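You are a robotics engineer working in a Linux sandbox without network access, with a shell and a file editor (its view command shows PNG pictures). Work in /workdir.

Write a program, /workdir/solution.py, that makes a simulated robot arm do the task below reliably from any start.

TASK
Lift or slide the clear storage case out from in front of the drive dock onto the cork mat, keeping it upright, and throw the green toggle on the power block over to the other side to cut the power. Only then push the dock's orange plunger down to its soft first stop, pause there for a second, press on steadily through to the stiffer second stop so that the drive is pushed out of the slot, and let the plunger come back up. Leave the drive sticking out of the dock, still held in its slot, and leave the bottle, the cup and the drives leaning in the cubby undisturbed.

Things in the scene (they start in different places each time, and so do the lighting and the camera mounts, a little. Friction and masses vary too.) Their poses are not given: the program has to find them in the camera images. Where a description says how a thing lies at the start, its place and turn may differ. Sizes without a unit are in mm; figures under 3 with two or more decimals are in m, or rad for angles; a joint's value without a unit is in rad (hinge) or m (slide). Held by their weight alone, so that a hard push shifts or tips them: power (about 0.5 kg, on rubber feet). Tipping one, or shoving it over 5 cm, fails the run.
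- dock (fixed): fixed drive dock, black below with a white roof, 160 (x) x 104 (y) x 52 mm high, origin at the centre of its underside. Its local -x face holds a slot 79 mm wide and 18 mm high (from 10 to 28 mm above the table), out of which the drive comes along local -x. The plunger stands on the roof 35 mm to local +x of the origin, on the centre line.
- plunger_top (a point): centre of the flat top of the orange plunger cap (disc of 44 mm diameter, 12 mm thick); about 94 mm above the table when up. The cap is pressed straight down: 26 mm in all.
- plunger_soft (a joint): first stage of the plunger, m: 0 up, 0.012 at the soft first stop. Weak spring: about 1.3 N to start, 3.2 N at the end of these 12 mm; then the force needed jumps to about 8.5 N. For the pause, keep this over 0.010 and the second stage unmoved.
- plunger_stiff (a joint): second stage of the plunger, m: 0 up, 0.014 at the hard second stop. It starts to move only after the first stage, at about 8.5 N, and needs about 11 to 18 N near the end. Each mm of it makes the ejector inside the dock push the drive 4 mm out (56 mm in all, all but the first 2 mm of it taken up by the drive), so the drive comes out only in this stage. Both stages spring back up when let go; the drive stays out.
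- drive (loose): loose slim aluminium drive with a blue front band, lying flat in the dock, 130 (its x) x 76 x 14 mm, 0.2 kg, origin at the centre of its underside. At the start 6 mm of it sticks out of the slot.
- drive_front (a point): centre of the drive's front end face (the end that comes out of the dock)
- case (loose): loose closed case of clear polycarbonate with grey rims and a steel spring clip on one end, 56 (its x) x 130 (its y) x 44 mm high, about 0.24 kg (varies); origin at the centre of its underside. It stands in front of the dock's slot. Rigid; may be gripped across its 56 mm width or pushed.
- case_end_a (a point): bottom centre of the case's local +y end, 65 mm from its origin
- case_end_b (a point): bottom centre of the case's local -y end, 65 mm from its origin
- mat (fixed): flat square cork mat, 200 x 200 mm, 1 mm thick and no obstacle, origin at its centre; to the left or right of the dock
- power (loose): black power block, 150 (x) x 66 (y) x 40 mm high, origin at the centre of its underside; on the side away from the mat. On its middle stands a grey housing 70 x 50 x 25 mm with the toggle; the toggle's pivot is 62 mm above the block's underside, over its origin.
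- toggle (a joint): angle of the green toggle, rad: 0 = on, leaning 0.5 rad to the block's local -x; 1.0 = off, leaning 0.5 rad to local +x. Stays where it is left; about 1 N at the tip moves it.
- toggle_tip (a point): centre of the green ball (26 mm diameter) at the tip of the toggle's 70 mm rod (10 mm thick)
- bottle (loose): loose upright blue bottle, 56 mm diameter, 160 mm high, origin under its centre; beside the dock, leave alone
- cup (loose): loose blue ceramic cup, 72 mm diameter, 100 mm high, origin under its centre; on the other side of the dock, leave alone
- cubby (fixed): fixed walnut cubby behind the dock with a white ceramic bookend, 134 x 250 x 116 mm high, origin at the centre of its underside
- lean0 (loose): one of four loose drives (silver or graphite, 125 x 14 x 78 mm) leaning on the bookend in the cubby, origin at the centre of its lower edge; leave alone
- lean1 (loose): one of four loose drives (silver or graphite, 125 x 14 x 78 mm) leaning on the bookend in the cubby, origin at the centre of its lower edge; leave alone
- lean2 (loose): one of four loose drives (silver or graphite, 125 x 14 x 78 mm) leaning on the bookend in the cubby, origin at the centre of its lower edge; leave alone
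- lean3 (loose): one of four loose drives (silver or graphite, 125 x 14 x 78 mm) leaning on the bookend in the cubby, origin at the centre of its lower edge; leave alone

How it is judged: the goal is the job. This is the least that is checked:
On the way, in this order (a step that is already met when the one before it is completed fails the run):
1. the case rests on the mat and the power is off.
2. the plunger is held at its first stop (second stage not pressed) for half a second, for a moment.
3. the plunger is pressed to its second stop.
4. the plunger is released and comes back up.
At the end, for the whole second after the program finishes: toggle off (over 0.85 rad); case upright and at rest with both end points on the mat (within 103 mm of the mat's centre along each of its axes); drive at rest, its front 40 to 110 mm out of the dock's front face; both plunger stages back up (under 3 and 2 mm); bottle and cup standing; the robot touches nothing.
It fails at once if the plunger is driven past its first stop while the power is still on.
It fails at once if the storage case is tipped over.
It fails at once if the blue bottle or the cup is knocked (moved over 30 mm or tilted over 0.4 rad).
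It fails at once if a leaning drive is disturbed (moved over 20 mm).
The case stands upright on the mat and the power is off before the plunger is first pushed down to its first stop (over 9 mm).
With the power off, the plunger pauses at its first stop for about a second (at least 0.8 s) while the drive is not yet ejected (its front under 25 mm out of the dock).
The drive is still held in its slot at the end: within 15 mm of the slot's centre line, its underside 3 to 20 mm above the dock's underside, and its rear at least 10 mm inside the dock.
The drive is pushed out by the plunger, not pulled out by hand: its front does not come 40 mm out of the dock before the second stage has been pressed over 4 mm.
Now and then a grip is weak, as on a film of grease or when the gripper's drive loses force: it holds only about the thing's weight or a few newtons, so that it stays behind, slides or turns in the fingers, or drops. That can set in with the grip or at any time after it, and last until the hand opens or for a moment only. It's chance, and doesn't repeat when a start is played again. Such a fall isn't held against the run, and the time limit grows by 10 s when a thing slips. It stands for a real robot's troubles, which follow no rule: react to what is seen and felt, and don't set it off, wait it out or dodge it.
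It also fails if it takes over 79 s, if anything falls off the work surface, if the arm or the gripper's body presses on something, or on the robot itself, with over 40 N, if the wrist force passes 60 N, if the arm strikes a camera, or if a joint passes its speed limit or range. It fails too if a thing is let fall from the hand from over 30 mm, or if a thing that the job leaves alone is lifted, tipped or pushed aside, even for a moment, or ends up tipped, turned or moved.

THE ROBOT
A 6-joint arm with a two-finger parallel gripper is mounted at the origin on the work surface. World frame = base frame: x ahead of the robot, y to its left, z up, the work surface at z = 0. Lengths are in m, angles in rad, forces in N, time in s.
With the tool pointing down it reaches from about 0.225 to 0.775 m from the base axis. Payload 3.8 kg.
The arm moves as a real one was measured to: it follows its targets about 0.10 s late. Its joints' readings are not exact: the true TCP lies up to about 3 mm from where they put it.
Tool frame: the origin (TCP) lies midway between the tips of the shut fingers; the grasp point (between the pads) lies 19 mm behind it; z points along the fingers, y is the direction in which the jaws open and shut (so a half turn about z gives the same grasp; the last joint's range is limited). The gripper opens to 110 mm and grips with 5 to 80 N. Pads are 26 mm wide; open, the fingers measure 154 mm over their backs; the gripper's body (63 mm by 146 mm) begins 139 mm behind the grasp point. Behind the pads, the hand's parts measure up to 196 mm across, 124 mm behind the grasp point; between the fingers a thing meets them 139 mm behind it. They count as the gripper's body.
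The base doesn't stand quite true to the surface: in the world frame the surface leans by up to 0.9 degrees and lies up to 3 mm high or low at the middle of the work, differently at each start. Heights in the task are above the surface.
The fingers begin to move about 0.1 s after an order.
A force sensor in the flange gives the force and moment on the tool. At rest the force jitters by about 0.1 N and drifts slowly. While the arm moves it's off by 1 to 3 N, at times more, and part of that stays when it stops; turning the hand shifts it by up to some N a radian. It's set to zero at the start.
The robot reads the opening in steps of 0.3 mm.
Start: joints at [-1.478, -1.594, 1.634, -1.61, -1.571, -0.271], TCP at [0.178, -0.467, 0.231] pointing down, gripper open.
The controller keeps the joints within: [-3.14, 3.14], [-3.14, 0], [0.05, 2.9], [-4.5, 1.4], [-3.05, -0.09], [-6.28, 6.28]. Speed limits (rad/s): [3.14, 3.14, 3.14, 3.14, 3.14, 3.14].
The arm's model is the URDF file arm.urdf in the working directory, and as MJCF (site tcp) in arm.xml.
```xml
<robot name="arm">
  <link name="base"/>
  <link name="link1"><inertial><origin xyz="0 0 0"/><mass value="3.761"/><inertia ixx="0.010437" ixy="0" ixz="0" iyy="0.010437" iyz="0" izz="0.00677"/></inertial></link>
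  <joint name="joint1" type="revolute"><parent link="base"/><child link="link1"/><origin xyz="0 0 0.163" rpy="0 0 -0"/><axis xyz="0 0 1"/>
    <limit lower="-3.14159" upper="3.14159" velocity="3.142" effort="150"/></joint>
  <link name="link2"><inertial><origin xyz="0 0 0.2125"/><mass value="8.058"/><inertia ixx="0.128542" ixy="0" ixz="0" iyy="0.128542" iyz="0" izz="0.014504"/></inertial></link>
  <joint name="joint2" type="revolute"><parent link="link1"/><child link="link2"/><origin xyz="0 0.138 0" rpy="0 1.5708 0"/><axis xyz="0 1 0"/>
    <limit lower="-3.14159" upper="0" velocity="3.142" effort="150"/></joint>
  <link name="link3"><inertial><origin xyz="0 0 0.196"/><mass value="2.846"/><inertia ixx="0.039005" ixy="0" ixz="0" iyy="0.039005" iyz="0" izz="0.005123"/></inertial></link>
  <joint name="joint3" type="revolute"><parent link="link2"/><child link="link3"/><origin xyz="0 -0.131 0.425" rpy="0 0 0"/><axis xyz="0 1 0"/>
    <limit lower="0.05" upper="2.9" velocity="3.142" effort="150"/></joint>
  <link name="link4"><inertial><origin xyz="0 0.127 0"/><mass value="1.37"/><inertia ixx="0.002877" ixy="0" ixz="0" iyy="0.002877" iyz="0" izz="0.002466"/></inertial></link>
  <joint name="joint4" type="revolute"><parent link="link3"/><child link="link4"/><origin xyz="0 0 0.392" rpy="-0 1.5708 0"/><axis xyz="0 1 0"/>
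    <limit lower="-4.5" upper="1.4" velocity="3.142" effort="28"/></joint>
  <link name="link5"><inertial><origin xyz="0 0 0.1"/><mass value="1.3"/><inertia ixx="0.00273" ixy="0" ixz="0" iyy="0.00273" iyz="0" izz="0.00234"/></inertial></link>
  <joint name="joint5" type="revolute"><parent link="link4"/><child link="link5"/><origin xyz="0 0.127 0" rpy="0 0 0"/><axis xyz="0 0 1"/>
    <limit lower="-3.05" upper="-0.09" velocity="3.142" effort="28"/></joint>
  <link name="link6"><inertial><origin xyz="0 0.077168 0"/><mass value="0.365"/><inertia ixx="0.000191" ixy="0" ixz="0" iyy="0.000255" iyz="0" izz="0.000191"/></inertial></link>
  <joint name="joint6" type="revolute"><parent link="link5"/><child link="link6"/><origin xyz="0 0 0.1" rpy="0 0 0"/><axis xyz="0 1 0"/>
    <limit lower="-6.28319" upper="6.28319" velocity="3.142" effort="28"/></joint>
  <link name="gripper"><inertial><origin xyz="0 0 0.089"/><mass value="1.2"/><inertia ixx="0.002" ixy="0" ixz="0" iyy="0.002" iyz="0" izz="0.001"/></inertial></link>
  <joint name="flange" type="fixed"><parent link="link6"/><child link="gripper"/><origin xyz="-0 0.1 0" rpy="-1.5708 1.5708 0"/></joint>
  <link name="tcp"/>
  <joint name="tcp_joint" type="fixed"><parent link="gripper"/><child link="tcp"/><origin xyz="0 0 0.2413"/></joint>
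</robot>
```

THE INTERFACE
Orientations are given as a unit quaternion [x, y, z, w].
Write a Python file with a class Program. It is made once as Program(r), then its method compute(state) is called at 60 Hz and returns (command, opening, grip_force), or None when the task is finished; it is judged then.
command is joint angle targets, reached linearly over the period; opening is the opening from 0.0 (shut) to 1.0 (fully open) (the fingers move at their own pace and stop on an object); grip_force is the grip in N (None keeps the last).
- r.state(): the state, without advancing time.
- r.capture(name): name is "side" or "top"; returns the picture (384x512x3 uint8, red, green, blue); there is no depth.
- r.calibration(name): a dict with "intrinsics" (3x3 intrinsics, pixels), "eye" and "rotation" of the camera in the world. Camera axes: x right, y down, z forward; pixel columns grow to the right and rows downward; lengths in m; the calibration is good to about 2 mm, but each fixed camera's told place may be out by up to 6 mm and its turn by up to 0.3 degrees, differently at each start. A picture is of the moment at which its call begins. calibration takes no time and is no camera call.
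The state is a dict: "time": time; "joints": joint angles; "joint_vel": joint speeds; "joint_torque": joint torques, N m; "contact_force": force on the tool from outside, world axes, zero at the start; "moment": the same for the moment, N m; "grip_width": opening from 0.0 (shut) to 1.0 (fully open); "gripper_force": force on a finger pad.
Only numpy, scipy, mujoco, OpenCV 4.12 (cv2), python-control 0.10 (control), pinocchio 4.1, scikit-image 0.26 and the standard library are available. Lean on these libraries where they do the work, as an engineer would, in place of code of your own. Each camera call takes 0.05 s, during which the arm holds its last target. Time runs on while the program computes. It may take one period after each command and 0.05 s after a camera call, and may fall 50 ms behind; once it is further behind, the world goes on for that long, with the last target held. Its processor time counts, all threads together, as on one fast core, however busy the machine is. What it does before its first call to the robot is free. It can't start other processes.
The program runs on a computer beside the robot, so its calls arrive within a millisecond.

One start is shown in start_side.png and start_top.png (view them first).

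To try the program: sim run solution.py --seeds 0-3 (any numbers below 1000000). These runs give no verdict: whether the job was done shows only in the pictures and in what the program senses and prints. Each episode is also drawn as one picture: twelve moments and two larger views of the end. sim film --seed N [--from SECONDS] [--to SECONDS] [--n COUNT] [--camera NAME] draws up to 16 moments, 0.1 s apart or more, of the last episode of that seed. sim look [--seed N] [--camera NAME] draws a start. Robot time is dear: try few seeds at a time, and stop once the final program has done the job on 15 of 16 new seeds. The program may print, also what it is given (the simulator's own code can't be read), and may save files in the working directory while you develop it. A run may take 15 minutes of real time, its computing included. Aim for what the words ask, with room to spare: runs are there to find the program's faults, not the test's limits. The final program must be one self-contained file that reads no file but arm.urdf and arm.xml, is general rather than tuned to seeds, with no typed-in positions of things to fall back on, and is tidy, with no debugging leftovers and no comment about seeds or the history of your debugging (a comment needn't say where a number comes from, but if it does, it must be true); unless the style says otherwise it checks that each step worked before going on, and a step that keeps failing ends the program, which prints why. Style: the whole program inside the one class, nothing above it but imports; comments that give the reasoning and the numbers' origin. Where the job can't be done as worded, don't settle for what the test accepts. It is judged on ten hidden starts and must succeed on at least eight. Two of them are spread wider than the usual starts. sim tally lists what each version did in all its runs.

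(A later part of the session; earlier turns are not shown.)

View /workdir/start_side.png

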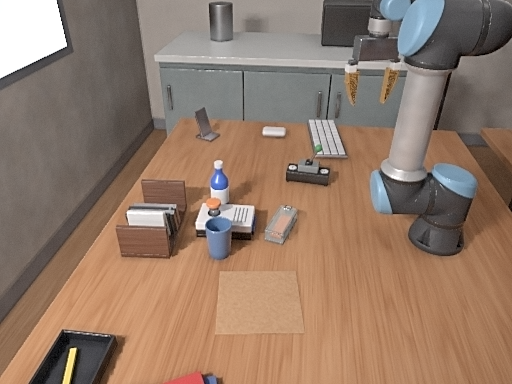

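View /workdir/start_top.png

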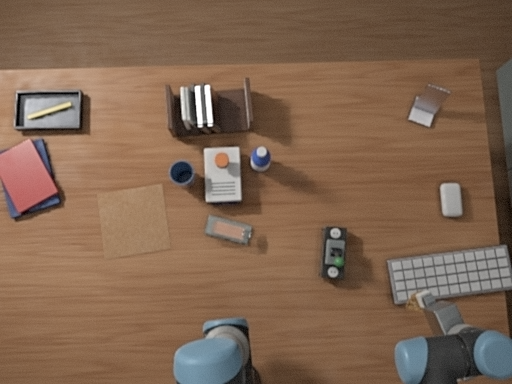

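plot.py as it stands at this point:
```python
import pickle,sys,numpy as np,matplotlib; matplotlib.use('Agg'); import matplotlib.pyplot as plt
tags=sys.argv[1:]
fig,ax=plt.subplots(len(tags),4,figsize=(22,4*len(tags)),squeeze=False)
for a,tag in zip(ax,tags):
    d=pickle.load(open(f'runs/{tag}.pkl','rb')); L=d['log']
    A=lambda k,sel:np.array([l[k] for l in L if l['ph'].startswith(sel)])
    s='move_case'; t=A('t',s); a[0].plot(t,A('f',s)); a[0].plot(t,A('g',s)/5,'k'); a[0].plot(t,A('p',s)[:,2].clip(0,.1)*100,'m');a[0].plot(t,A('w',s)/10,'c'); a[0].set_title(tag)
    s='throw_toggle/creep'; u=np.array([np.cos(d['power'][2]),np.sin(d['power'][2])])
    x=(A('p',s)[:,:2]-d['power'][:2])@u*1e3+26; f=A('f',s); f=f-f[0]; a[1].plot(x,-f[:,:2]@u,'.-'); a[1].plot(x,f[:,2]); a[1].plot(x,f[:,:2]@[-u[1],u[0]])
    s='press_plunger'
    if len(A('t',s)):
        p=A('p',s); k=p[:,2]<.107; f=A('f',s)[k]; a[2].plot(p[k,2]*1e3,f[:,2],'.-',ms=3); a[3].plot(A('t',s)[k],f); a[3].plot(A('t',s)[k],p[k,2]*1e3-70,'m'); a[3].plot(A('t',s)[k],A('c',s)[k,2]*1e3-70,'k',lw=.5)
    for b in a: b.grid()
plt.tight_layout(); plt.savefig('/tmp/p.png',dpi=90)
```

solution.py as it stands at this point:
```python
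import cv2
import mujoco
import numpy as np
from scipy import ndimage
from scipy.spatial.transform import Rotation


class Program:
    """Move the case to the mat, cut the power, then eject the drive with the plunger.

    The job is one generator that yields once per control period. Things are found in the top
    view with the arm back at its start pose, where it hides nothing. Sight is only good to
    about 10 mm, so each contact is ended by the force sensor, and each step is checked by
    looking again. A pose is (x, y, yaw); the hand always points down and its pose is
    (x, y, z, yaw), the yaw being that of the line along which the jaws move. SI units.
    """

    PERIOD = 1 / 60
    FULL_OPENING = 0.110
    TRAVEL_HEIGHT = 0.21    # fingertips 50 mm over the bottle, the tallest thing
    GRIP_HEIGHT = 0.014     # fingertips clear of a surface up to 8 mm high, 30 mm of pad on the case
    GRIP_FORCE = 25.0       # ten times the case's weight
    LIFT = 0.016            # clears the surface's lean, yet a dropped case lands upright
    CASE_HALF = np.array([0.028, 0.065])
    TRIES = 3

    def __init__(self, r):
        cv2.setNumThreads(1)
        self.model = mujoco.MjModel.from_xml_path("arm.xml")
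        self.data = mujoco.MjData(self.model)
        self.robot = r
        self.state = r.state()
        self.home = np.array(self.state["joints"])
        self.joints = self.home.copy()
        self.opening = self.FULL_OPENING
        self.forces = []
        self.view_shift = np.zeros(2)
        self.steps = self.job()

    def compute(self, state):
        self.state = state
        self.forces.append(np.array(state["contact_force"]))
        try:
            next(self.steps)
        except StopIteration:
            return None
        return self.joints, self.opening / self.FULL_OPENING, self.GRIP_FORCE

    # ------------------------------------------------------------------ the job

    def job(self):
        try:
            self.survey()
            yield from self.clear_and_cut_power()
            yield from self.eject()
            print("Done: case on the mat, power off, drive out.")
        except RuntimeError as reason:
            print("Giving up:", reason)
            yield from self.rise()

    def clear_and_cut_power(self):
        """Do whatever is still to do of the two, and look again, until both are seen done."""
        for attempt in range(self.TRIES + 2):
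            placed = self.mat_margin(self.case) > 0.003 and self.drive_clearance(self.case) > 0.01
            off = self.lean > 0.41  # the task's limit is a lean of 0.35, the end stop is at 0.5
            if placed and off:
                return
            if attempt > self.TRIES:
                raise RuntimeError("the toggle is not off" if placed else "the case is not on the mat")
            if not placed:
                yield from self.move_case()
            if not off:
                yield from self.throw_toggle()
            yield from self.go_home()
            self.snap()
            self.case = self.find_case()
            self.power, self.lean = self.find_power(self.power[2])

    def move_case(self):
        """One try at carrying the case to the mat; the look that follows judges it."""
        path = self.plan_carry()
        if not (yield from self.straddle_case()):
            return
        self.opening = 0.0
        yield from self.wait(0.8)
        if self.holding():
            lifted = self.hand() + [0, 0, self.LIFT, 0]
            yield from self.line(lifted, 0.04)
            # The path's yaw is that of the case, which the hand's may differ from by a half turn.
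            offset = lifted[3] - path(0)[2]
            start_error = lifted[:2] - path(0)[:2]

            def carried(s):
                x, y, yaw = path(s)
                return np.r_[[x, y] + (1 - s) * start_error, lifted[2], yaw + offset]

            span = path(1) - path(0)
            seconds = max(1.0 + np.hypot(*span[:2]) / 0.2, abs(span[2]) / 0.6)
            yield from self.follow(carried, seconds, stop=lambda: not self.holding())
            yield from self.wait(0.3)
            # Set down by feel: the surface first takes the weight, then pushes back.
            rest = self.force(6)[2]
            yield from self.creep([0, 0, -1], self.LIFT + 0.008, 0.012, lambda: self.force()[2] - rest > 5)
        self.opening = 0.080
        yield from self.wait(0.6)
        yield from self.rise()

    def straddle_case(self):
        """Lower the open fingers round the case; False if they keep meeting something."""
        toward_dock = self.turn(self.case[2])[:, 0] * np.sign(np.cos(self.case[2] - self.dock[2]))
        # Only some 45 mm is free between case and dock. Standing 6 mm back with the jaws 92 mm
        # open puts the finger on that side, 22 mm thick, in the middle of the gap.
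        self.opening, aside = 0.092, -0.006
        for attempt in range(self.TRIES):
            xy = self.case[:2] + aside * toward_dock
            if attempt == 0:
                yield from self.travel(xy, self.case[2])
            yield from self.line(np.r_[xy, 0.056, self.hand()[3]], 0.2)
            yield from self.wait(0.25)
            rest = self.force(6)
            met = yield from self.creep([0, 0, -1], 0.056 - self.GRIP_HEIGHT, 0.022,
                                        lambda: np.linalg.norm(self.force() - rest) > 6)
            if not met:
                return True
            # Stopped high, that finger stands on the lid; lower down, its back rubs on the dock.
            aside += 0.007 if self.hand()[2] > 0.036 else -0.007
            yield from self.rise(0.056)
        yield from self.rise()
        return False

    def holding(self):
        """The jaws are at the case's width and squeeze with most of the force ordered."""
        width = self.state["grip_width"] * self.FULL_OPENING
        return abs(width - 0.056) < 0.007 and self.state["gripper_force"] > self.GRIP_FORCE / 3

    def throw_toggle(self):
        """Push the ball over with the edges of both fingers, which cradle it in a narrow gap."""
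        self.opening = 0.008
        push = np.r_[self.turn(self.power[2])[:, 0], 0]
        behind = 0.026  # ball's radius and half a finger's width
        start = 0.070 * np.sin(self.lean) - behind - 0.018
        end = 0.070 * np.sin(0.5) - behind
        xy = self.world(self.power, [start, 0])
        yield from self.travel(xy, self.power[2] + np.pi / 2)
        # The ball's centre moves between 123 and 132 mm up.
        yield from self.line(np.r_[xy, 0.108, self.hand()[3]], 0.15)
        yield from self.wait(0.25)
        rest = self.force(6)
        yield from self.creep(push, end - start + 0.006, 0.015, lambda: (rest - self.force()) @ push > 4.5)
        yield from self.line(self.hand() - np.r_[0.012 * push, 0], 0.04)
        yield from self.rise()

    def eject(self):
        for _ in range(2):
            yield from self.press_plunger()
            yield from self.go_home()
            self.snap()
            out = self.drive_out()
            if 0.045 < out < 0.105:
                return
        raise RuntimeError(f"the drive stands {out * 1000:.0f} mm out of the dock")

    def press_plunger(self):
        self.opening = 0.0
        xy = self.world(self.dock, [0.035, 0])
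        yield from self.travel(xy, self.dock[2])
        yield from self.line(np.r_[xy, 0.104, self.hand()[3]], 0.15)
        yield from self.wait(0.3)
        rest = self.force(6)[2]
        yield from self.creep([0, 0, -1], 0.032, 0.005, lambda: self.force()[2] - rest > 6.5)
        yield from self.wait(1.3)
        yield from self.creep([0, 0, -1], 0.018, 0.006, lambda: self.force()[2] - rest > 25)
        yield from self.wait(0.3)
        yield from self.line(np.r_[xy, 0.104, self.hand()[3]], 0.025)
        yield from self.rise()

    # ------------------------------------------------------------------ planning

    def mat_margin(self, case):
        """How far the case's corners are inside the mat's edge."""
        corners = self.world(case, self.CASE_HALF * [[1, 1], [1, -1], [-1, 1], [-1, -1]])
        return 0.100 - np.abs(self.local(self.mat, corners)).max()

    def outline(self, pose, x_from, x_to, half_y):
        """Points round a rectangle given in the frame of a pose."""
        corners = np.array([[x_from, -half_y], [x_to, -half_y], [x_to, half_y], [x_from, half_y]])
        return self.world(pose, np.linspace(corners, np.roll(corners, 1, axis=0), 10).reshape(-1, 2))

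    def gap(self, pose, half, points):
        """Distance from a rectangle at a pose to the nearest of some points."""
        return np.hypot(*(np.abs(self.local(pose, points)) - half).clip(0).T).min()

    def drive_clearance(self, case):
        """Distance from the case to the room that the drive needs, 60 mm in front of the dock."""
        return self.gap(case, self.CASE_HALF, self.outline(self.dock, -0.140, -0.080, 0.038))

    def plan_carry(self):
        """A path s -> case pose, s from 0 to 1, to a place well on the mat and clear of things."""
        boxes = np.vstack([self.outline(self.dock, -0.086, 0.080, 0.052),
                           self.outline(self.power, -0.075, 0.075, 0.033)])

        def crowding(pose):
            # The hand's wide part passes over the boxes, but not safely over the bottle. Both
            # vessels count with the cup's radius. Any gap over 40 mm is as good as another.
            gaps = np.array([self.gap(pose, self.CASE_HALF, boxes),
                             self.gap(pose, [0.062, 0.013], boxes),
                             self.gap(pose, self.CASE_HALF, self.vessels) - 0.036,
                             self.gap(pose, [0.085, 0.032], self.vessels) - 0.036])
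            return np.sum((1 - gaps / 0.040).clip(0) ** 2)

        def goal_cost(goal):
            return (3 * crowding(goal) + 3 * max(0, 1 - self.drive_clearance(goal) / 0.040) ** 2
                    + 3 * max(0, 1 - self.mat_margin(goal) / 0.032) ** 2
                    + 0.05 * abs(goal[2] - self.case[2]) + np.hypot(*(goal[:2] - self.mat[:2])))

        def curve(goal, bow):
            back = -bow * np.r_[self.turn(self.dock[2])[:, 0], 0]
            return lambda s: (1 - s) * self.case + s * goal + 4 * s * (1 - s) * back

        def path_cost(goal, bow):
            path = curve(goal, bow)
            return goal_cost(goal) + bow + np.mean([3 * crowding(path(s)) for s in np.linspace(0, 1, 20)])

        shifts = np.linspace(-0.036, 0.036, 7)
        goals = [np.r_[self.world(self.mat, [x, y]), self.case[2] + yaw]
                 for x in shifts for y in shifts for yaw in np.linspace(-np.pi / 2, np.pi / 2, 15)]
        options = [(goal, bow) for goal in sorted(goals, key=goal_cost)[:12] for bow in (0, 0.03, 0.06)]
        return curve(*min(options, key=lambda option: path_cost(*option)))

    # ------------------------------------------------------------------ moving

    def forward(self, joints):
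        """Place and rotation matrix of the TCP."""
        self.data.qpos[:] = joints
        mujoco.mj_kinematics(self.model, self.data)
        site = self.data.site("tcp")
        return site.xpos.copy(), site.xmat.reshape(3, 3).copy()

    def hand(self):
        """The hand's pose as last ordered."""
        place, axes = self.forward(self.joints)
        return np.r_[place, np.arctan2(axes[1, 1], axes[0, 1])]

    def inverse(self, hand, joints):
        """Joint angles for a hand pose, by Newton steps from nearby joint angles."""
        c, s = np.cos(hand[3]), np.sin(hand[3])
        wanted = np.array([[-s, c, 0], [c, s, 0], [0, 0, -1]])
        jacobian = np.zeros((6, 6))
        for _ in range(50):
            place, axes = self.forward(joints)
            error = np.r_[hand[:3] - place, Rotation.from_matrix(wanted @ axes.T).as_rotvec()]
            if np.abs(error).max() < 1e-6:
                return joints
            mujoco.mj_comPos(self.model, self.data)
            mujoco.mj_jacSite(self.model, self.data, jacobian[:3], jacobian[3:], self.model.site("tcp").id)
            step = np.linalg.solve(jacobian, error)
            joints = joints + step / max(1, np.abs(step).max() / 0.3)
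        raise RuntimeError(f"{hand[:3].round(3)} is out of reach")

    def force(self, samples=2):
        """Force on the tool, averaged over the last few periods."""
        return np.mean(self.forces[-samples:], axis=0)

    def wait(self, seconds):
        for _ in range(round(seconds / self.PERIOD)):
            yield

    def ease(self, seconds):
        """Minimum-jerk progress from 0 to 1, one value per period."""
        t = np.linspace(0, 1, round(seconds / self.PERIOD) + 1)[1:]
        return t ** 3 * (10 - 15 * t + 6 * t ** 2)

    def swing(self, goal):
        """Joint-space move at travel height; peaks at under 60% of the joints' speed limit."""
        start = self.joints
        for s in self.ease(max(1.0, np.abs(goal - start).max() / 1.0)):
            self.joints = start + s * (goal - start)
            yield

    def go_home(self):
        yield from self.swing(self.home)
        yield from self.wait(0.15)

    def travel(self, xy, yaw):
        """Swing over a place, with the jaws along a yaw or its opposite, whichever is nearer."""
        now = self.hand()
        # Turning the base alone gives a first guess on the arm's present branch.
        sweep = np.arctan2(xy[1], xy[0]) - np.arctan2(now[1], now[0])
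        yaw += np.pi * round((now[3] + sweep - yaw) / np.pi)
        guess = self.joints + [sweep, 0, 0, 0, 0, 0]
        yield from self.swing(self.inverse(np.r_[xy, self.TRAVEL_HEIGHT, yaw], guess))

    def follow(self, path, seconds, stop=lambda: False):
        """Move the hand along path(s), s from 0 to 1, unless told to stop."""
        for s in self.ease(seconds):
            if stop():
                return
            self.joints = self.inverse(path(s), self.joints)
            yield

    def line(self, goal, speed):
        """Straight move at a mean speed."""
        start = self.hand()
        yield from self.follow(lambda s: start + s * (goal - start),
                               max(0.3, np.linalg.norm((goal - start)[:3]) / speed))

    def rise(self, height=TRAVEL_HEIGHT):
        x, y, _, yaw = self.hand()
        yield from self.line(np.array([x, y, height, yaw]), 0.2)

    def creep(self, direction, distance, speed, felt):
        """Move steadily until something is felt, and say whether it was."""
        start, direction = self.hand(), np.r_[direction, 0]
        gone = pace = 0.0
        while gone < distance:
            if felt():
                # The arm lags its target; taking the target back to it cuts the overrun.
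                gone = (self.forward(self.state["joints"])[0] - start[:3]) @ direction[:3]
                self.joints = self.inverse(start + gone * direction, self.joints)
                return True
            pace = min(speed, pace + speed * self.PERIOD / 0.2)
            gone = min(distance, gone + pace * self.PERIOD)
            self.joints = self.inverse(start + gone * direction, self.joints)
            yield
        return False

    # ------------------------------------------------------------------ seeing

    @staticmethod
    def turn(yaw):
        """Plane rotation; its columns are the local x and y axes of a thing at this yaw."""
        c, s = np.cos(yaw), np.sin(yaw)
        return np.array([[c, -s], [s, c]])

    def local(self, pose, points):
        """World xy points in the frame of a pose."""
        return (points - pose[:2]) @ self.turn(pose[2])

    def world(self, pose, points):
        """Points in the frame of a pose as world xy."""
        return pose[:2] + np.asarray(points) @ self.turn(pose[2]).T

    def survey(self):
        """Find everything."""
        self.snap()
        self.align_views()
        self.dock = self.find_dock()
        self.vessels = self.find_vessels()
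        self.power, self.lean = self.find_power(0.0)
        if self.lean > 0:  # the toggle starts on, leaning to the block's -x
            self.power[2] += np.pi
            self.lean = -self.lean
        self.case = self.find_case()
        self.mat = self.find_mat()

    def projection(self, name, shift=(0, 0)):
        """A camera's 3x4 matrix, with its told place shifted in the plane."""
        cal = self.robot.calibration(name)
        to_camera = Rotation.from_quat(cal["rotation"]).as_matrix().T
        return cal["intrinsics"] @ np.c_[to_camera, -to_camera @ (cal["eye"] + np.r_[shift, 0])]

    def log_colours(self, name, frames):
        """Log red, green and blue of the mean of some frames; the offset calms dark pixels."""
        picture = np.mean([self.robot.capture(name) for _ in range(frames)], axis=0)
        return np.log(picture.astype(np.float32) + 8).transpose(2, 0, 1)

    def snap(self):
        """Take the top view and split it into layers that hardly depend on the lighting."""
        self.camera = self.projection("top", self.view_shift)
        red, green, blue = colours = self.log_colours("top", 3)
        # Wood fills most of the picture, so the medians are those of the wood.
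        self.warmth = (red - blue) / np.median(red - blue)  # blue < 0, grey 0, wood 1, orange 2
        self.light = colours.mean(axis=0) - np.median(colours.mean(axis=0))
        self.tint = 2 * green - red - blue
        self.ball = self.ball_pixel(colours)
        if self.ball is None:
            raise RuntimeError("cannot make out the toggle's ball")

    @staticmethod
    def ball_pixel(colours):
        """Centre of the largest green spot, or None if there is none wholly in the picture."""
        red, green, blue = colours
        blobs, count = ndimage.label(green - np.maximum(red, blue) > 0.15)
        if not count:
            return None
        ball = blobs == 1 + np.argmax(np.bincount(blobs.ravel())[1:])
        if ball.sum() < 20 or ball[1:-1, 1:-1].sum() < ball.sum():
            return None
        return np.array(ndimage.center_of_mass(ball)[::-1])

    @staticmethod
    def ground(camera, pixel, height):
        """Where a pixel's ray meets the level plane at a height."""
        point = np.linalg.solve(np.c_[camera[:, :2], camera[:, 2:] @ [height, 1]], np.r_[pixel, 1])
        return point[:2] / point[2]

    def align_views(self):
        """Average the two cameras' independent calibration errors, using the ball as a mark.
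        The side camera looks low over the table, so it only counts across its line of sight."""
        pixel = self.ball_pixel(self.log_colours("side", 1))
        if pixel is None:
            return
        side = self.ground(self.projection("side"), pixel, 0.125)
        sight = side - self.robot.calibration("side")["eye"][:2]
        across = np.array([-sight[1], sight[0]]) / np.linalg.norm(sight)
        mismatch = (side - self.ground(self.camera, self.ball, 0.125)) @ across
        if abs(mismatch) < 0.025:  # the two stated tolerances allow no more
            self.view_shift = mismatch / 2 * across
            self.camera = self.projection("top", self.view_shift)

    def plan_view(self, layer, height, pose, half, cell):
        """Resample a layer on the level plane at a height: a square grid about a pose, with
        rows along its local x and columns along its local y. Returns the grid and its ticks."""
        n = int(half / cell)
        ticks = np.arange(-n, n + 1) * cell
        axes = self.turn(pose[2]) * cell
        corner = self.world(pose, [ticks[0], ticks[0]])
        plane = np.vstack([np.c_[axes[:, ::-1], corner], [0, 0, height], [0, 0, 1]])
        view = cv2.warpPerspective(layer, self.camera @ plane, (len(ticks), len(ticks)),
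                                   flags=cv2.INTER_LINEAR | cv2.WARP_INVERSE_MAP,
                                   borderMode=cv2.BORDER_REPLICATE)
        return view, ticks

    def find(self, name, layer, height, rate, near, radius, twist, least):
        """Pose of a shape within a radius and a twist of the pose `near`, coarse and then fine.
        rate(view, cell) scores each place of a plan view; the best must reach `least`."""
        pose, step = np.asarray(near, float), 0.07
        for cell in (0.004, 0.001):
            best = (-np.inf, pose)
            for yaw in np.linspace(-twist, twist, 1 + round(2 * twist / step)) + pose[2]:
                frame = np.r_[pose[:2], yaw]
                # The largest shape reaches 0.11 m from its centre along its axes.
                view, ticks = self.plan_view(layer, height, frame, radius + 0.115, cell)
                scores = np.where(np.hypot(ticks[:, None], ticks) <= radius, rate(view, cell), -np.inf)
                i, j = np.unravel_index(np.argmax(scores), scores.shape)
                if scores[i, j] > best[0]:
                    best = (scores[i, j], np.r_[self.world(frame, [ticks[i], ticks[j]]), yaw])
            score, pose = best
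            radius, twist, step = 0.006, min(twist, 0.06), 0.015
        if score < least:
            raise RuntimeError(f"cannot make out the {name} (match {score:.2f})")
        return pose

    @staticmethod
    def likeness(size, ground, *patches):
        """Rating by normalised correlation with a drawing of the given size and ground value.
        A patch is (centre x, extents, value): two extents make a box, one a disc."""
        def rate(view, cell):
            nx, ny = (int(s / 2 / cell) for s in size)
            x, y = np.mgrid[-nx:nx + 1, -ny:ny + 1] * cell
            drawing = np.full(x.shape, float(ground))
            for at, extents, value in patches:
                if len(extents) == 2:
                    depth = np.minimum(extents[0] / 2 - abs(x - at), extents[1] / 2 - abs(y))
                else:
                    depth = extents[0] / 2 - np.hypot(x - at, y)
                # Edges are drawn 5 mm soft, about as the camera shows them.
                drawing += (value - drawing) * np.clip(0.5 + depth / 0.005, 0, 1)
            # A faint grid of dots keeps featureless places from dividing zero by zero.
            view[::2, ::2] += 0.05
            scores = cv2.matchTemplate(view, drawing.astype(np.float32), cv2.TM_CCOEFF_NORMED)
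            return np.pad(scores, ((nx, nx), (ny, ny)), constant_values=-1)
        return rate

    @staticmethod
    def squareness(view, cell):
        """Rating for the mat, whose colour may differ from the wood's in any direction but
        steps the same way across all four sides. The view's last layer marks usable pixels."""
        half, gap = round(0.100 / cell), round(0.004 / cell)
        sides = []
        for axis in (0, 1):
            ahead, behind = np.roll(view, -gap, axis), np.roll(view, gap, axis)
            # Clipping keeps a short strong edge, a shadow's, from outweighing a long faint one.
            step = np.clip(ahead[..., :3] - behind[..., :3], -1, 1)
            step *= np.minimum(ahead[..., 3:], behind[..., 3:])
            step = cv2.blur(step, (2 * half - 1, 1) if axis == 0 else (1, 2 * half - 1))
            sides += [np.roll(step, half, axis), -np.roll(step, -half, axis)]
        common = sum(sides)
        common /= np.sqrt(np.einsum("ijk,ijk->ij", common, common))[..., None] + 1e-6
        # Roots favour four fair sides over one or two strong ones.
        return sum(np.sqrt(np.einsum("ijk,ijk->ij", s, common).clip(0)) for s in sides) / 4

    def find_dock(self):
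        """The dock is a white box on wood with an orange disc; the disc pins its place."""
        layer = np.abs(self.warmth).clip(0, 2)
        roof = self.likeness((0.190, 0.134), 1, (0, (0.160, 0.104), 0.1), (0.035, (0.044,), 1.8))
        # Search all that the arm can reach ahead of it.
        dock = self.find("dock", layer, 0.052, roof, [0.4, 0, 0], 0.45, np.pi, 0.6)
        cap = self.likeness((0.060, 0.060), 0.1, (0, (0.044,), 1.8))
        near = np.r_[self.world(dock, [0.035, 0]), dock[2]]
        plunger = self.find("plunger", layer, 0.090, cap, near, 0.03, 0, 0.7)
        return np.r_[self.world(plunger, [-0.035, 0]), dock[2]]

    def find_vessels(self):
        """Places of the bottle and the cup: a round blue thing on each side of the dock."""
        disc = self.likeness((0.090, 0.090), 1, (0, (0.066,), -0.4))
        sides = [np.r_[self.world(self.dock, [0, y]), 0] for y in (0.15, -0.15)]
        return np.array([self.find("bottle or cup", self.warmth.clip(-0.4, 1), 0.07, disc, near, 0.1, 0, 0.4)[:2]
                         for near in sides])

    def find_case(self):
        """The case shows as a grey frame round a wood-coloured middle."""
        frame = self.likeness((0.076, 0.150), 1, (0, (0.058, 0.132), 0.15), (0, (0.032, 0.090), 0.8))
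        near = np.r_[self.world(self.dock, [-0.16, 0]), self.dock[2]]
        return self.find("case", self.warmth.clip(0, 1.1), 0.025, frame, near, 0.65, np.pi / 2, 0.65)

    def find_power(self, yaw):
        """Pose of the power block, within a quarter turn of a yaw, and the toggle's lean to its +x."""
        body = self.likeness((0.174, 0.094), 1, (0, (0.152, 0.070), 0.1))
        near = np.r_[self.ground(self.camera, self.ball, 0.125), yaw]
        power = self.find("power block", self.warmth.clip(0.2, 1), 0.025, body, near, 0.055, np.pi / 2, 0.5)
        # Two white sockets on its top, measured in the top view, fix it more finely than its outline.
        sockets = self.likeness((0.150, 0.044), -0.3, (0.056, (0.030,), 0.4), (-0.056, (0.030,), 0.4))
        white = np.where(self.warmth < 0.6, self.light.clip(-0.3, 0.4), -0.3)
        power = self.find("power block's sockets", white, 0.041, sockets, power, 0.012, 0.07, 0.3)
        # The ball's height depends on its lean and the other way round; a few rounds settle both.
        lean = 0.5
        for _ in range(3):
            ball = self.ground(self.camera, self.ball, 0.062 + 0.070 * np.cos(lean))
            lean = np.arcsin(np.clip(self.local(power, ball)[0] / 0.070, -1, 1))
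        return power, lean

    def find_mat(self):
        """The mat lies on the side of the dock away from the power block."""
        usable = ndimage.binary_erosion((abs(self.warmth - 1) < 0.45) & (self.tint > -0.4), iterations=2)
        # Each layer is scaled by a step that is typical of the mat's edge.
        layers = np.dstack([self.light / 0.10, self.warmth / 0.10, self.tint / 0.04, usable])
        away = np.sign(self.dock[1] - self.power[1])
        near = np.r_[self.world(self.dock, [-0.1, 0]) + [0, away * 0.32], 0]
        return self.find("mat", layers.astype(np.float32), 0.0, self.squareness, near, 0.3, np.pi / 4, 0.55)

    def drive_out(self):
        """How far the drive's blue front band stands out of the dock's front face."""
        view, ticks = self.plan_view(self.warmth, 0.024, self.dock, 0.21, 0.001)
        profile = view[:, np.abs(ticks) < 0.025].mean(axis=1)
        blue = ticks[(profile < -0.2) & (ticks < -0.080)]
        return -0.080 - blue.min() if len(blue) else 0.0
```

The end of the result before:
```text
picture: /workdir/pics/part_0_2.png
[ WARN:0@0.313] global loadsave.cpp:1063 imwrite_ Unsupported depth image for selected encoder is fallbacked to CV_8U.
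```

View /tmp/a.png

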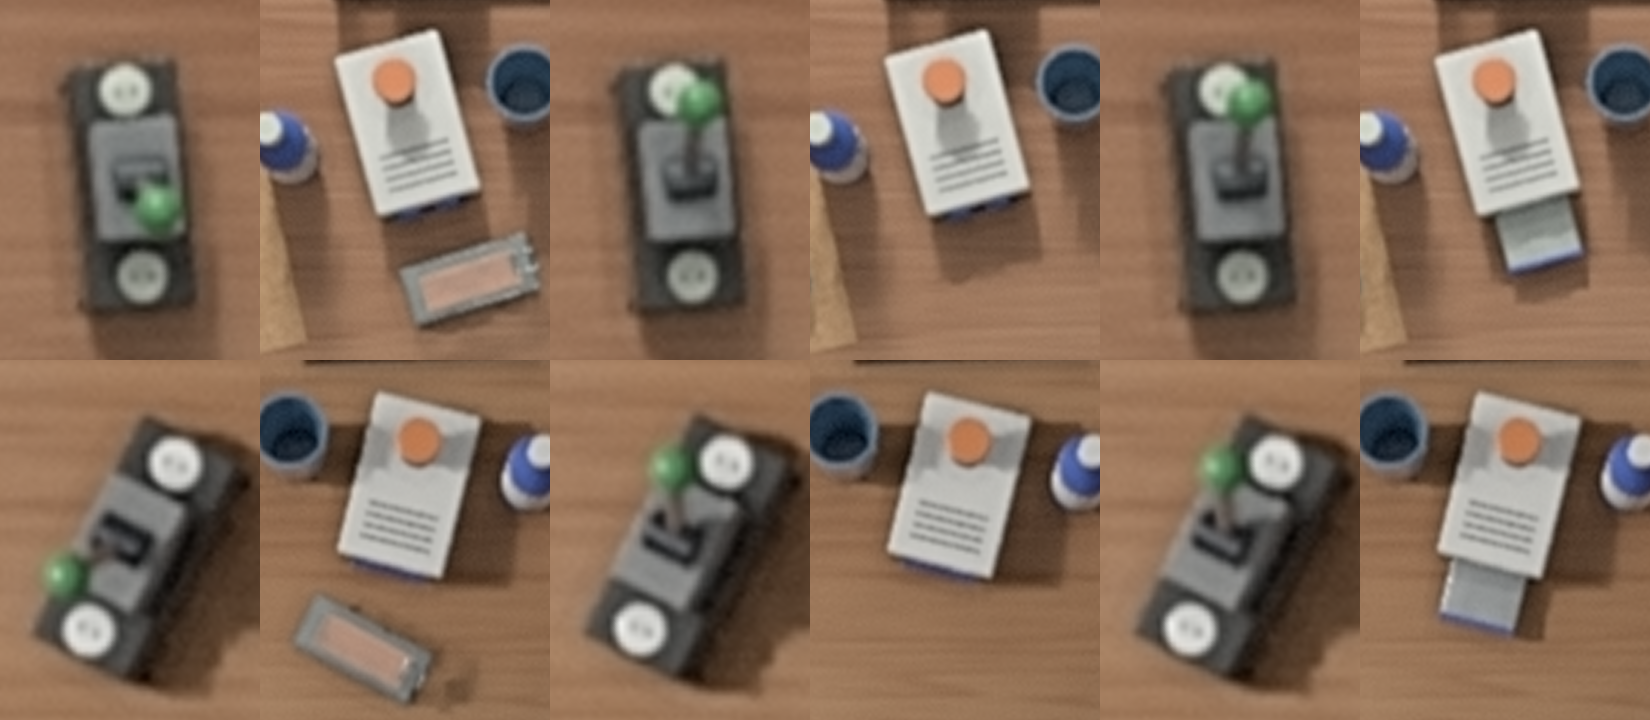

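```bash
cd /workdir; python3 - <<'E'
s=open('solution.py').read()
a=s.index("    def clear_and_cut_power"); b=s.index("    # ------------------------------------------------------------------ planning")
s=s[:a]+'''    def clear_and_cut_power(self):
        """Do what is still to do of the two and look again, until both are seen to be done."""
        for attempt in range(self.TRIES + 1):
            placed = self.mat_margin(self.case) > 0.003 and self.drive_clearance(self.case) > 0.010
            off = self.lean > 0.41  # off begins at a lean of 0.35, the end stop is at 0.5
            if placed and off:
                return
            if attempt == self.TRIES:
                raise RuntimeError("the toggle is not off" if placed else "the case is not on the mat")
            if not placed:
                yield from self.move_case()
            if not off:
                yield from self.throw_toggle()
            yield from self.look()
            self.case = self.find_case()
            self.power, self.lean = self.find_power(self.power[2])

    def move_case(self):
        """One try at taking the case to the mat; the look that follows judges it."""
        path = self.plan_carry()
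        if not (yield from self.straddle_case()):
            return
        self.opening = 0.0
        yield from self.wait(0.6)
        if self.holding():
            yield from self.carry(path)
        # Open from where the jaws are, so as not to shove a case that has slipped beside them.
        self.opening = min(self.width() + 0.024, self.FULL_OPENING)
        yield from self.wait(0.5)
        yield from self.rise()

    def straddle_case(self):
        """Lower the open fingers round the case; False if they keep meeting something."""
        toward_dock = self.turn(self.case[2])[:, 0] * np.sign(np.cos(self.case[2] - self.dock[2]))
        # As little as 45 mm is free between case and dock. Standing 6 mm back with the jaws
        # 92 mm open puts the finger on that side, 22 mm thick, in the middle of that gap.
        self.opening, aside = 0.092, -0.006
        above = 0.058  # over the lid even where the surface lies high
        yield from self.travel(self.case[:2] + aside * toward_dock, self.case[2])
        for _ in range(self.TRIES):
            yield from self.line(np.r_[self.case[:2] + aside * toward_dock, above, self.hand()[3]], 0.2)
            rest = yield from self.settle()
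            met = yield from self.creep(self.DOWN, above - self.GRIP_HEIGHT, 0.022,
                                        lambda: np.linalg.norm(self.force() - rest) > 6)
            if not met:
                return True
            # Stopped high, that finger stands on the lid; lower down, its back rubs on the dock.
            aside += 0.007 if self.hand()[2] > 0.036 else -0.007
            yield from self.rise(above)
        yield from self.rise()
        return False

    def carry(self, path):
        """Lift the case a little, take it along the path and set it down by feel. If the grip
        gives way or the case meets something, it is set down where it is."""
        yield from self.line(self.hand() + [0, 0, self.LIFT, 0], 0.04)
        rest = yield from self.settle()
        start = self.hand()
        offset = start[:2] - path(0)[:2]  # the jaws have drawn the case to the hand

        def carried(s):
            x, y, yaw = path(s)
            return np.r_[[x, y] + (1 - s) * offset, start[2], start[3] + yaw - path(0)[2]]

        def trouble():
            # 15 N is well over what moving and turning the hand do to the sensor.
            return not self.holding() or np.linalg.norm(self.force(4) - rest) > 15

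        span = path(1) - path(0)
        yield from self.follow(carried, max(1.0 + np.hypot(*span[:2]) / 0.2, abs(span[2]) / 0.6), trouble)
        hanging = yield from self.settle()
        # Twice the case's weight: the surface has taken it and pushes back.
        yield from self.creep(self.DOWN, self.LIFT + 0.010, 0.012, lambda: (self.force() - hanging)[2] > 5)

    def holding(self):
        """The jaws stand at the case's width and still squeeze it."""
        return abs(self.width() - 0.056) < 0.007 and self.state["gripper_force"] > self.GRIP_FORCE / 3

    def throw_toggle(self):
        """Push the ball over with the edges of both fingers, which cradle it in a narrow gap."""
        self.opening = 0.008
        push = np.r_[self.turn(self.power[2])[:, 0], 0]
        # Hand places along the block's x: it trails the ball by the ball's radius and half a
        # finger's width, and the stroke is longer at both ends than sight can be wrong.
        trail, slack = 0.026, 0.018
        start = 0.070 * np.sin(self.lean) - trail - slack
        end = 0.070 * np.sin(0.5) - trail + slack
        xy = self.world(self.power, [start, 0])
        yield from self.travel(xy, self.power[2] + np.pi / 2)
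        # The fingertips stay below the ball's centre, which is 123 to 132 mm up.
        yield from self.line(np.r_[xy, 0.108, self.hand()[3]], 0.15)
        rest = yield from self.settle()

        def at_stop():
            # Moving the toggle takes 1 to 2 N and the block was felt to yield at about 4 N.
            # Past upright, a step up from the running force tells the end stop before that.
            past_upright = self.local(self.power, self.hand()[:2])[0] > 0.012 - trail
            step = (np.mean(self.forces[-45:-12], axis=0) - self.force(3)) @ push
            return (rest - self.force(3)) @ push > 3.6 or (past_upright and step > 1.9)

        yield from self.creep(push, end - start, 0.015, at_stop)
        yield from self.line(self.hand() - np.r_[0.012 * push, 0], 0.04)
        yield from self.rise()

    def eject(self):
        """Work the plunger and look at the drive; once more if anything is amiss."""
        for _ in range(2):
            fault = yield from self.press_plunger()
            yield from self.rise()
            yield from self.look()
            out = self.drive_out()
            if fault is None and 0.045 < out < 0.105:
                return
        raise RuntimeError(fault or f"the drive stands {out * 1000:.0f} mm out of the dock")

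    def press_plunger(self):
        """Press with the shut fingertips: first stop, pause, second stop, and back up.
        Returns what went wrong, if anything."""
        self.opening = 0.0
        xy = self.world(self.dock, [0.035, 0])
        yield from self.travel(xy, self.dock[2])
        clear = np.r_[xy, 0.106, self.hand()[3]]  # 12 mm over the cap
        yield from self.line(clear, 0.15)
        rest = yield from self.settle()

        def at_first_stop():
            # Midway between the weak spring's 3.2 N and the 8.5 N that start the second stage.
            return (self.force() - rest)[2] > 5.8

        # A real stop is felt again straight away, a spike of the sensor is not.
        for _ in range(self.TRIES):
            # The stop is expected 82 mm up; 10 mm lower covers the errors in height.
            yield from self.creep(self.DOWN, self.hand()[2] - 0.072, 0.005, at_first_stop)
            yield from self.wait(0.15)
            if (yield from self.creep(self.DOWN, 0.0015, 0.002, at_first_stop)):
                break
        else:
            return "the plunger's first stop was not felt"
        first = self.hand()
        yield from self.wait(1.0)

        # The second stage takes up to 18 N, so 25 N is its hard stop, due after 14 mm.
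        stopped = yield from self.creep(self.DOWN, 0.019, 0.006, lambda: (self.force() - rest)[2] > 25)
        stroke = first[2] - self.hand()[2]
        yield from self.wait(0.3)

        # If the cap has followed to within 4 mm of its top, it presses there with nearly 2 N.
        yield from self.line(first + [0, 0, 0.008, 0], 0.02)
        touching = yield from self.settle()
        yield from self.line(clear, 0.025)
        free = yield from self.settle()
        if not stopped or stroke < 0.013:
            return f"the plunger's second stop was not felt where due (stroke {stroke * 1000:.1f} mm)"
        if (touching - free)[2] < 0.5:
            return "the plunger was not felt to come back up"
        return None

'''+s[b:]
s=s.replace("""    LIFT = 0.016 ""","""    LIFT = 0.015 """)
s=s.replace("""    TRIES = 3
""","""    DOWN = (0, 0, -1)
    TRIES = 3
""")
s=s.replace("""    def wait(self, seconds):
        for _ in range(round(seconds / self.PERIOD)):
            yield
""","""    def width(self):
        return self.state["grip_width"] * self.FULL_OPENING

    def wait(self, seconds):
        for _ in range(round(seconds / self.PERIOD)):
            yield

    def settle(self):
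        \"\"\"Let the arm catch up and return the force at rest: every move shifts the sensor's zero.\"\"\"
        yield from self.wait(0.3)
        return self.force(6)
""")
s=s.replace("""    def go_home(self):
        yield from self.swing(self.home)
        yield from self.wait(0.15)
""","""    def look(self):
        \"\"\"Go back to the start pose, out of the picture's way, and take the top view.\"\"\"
        self.opening = self.FULL_OPENING
        yield from self.swing(self.home)
        self.snap()
""")
a=s.index("    def drive_out")
s=s[:a]+'''    def drive_out(self):
        """How far the drive stands out: the distance from the dock's face to the first wood."""
        view, ticks = self.plan_view(self.warmth, 0.024, self.dock, 0.22, 0.001)
        wood = view[:, np.abs(ticks) < 0.025].mean(axis=1) > 0.5
        # The first 15 mm are skipped, being the dock's own black face and its shade.
        return -0.080 - ticks[wood & (ticks < -0.095)].max(initial=ticks[0])
'''
open('solution.py','w').write(s)
m=open('mkdev.sh').read()
m=m.replace("""sed 's/^class Program:/class Base:/' solution.py""","""sed 's/^class Program:/class Base:/; s/^        if score < least:/        self.sc.append(round(float(score),2))\\n&/; s/^        if not stopped or stroke/        print(" first %.4f stroke %.4f back %.2f"%(first[2],stroke,(touching-free)[2]))\\n&/' solution.py""")
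m=m.replace("s.last=None","s.last=None; s.sc=[]").replace("        if out is None:\n","        if out is None:\n            print(' scores',s.sc)\n")
open('mkdev.sh','w').write(m)
E
sh mkdev.sh; rm runs/*; sim run dev.py --seeds 13,15,16,72 || sim run dev.py --seeds 13-16; python3 plot.py $(ls runs | sed 's/.pkl//')
```

View /tmp/p.png

```text
seed 13: ran (44.96 s, 1.09 s of it while the program computed)
  peaks (forces smoothed over 0.04 s; joint_speed as a share of its limit): {'wrist_N': 27.03, 'joint_speed': 0.59}
  printed:
    tag 34330623
     power [0.3791 0.436  0.9125] lean -0.358
     case [0.4491 0.057  0.0747] [-0.0041  0.0003]
     goal [ 0.4787 -0.3301  0.0747] mat [ 0.503 -0.327  0.113]
    0.0 move_case
    13.3 throw_toggle
    22.9 look
     case [ 0.4808 -0.3307  0.0747] margin 0.033
     power [0.3903 0.4499 0.8924] lean 0.528
    26.0 press_plunger
     first 0.0802 stroke 0.0154 back 1.90
    41.6 rise
    42.1 look
     drive out 0.066
    Done: case on the mat, power off, drive out.
    43.5 
     scores [0.89, 0.95, 0.89, 0.95, 0.89, 0.62, 0.91, 1.25, 0.87, 0.89, 0.63]
seed 15: ran (41.4 s, 1.07 s of it while the program computed)
  peaks (forces smoothed over 0.04 s; joint_speed as a share of its limit): {'wrist_N': 26.5, 'joint_speed': 0.6}
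  printed:
    tag 29922371
     power [ 0.4144 -0.3325 -0.4688] lean -0.356
     case [ 0.4526  0.2173 -0.0297] [0. 0.]
     goal [ 0.4918  0.3263 -0.9273] mat [0.493 0.314 0.128]
    0.0 move_case
    11.7 throw_toggle
    21.2 look
     case [ 0.4857  0.3297 -0.9275] margin 0.024
     power [ 0.4246 -0.3381 -0.4639] lean 0.535
    22.2 press_plunger
     first 0.0805 stroke 0.0154 back 1.62
    37.9 rise
    38.4 look
     drive out 0.065
    Done: case on the mat, power off, drive out.
    39.9 
     scores [0.87, 0.95, 0.88, 0.89, 0.9, 0.82, 0.9, 0.97, 0.91, 0.89, 0.79]
seed 16: ran (41.54 s, 1.09 s of it while the program computed)
  peaks (forces smoothed over 0.04 s; joint_speed as a share of its limit): {'wrist_N': 26.67, 'joint_speed': 0.59}
  printed:
    tag 31021659
     power [ 0.3597 -0.3872  0.0897] lean -0.380
     case [0.4462 0.0805 0.0447] [ 0.0054 -0.0004]
     goal [0.4568 0.3081 0.0447] mat [ 0.457  0.308 -0.184]
    0.0 move_case
    12.4 throw_toggle
    22.2 look
     case [0.4589 0.3071 0.0349] margin 0.030
     power [ 0.3797 -0.3856  0.0946] lean 0.523
    23.2 press_plunger
     first 0.0827 stroke 0.0154 back 1.75
    38.2 rise
    38.7 look
     drive out 0.065
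    Done: case on the mat, power off, drive out.
    40.0 
     scores [0.86, 0.95, 0.9, 0.94, 0.93, 0.79, 0.91, 1.08, 0.91, 0.94, 0.79]
seed 72: ran (43.75 s, 1.07 s of it while the program computed)
  peaks (forces smoothed over 0.04 s; joint_speed as a share of its limit): {'wrist_N': 27.17, 'joint_speed': 0.59}
  printed:
    tag 31900494
     power [0.3645 0.3496 0.1197] lean -0.476
     case [ 0.4164 -0.102  -0.3442] [-0.0032  0.0005]
     goal [ 0.4608 -0.3468 -1.6906] mat [ 0.469 -0.312 -0.229]
    0.0 move_case
    12.3 throw_toggle
    22.4 look
     case [ 0.4635 -0.3459 -1.6856] margin 0.030
     power [0.3817 0.3515 0.1096] lean 0.514
    24.4 press_plunger
     first 0.0807 stroke 0.0154 back 1.62
    40.1 rise
    40.6 look
     drive out 0.066
    Done: case on the mat, power off, drive out.
    42.2 
     scores [0.88, 0.96, 0.83, 0.92, 0.86, 0.64, 0.9, 1.06, 0.86, 0.86, 0.7]
seed 13 drawn, picture: /workdir/pics/film_18_13.png
seed 15 drawn, picture: /workdir/pics/film_18_15.png
seed 16 drawn, picture: /workdir/pics/film_18_16.png
seed 72 drawn, picture: /workdir/pics/film_18_72.png
4 run
```

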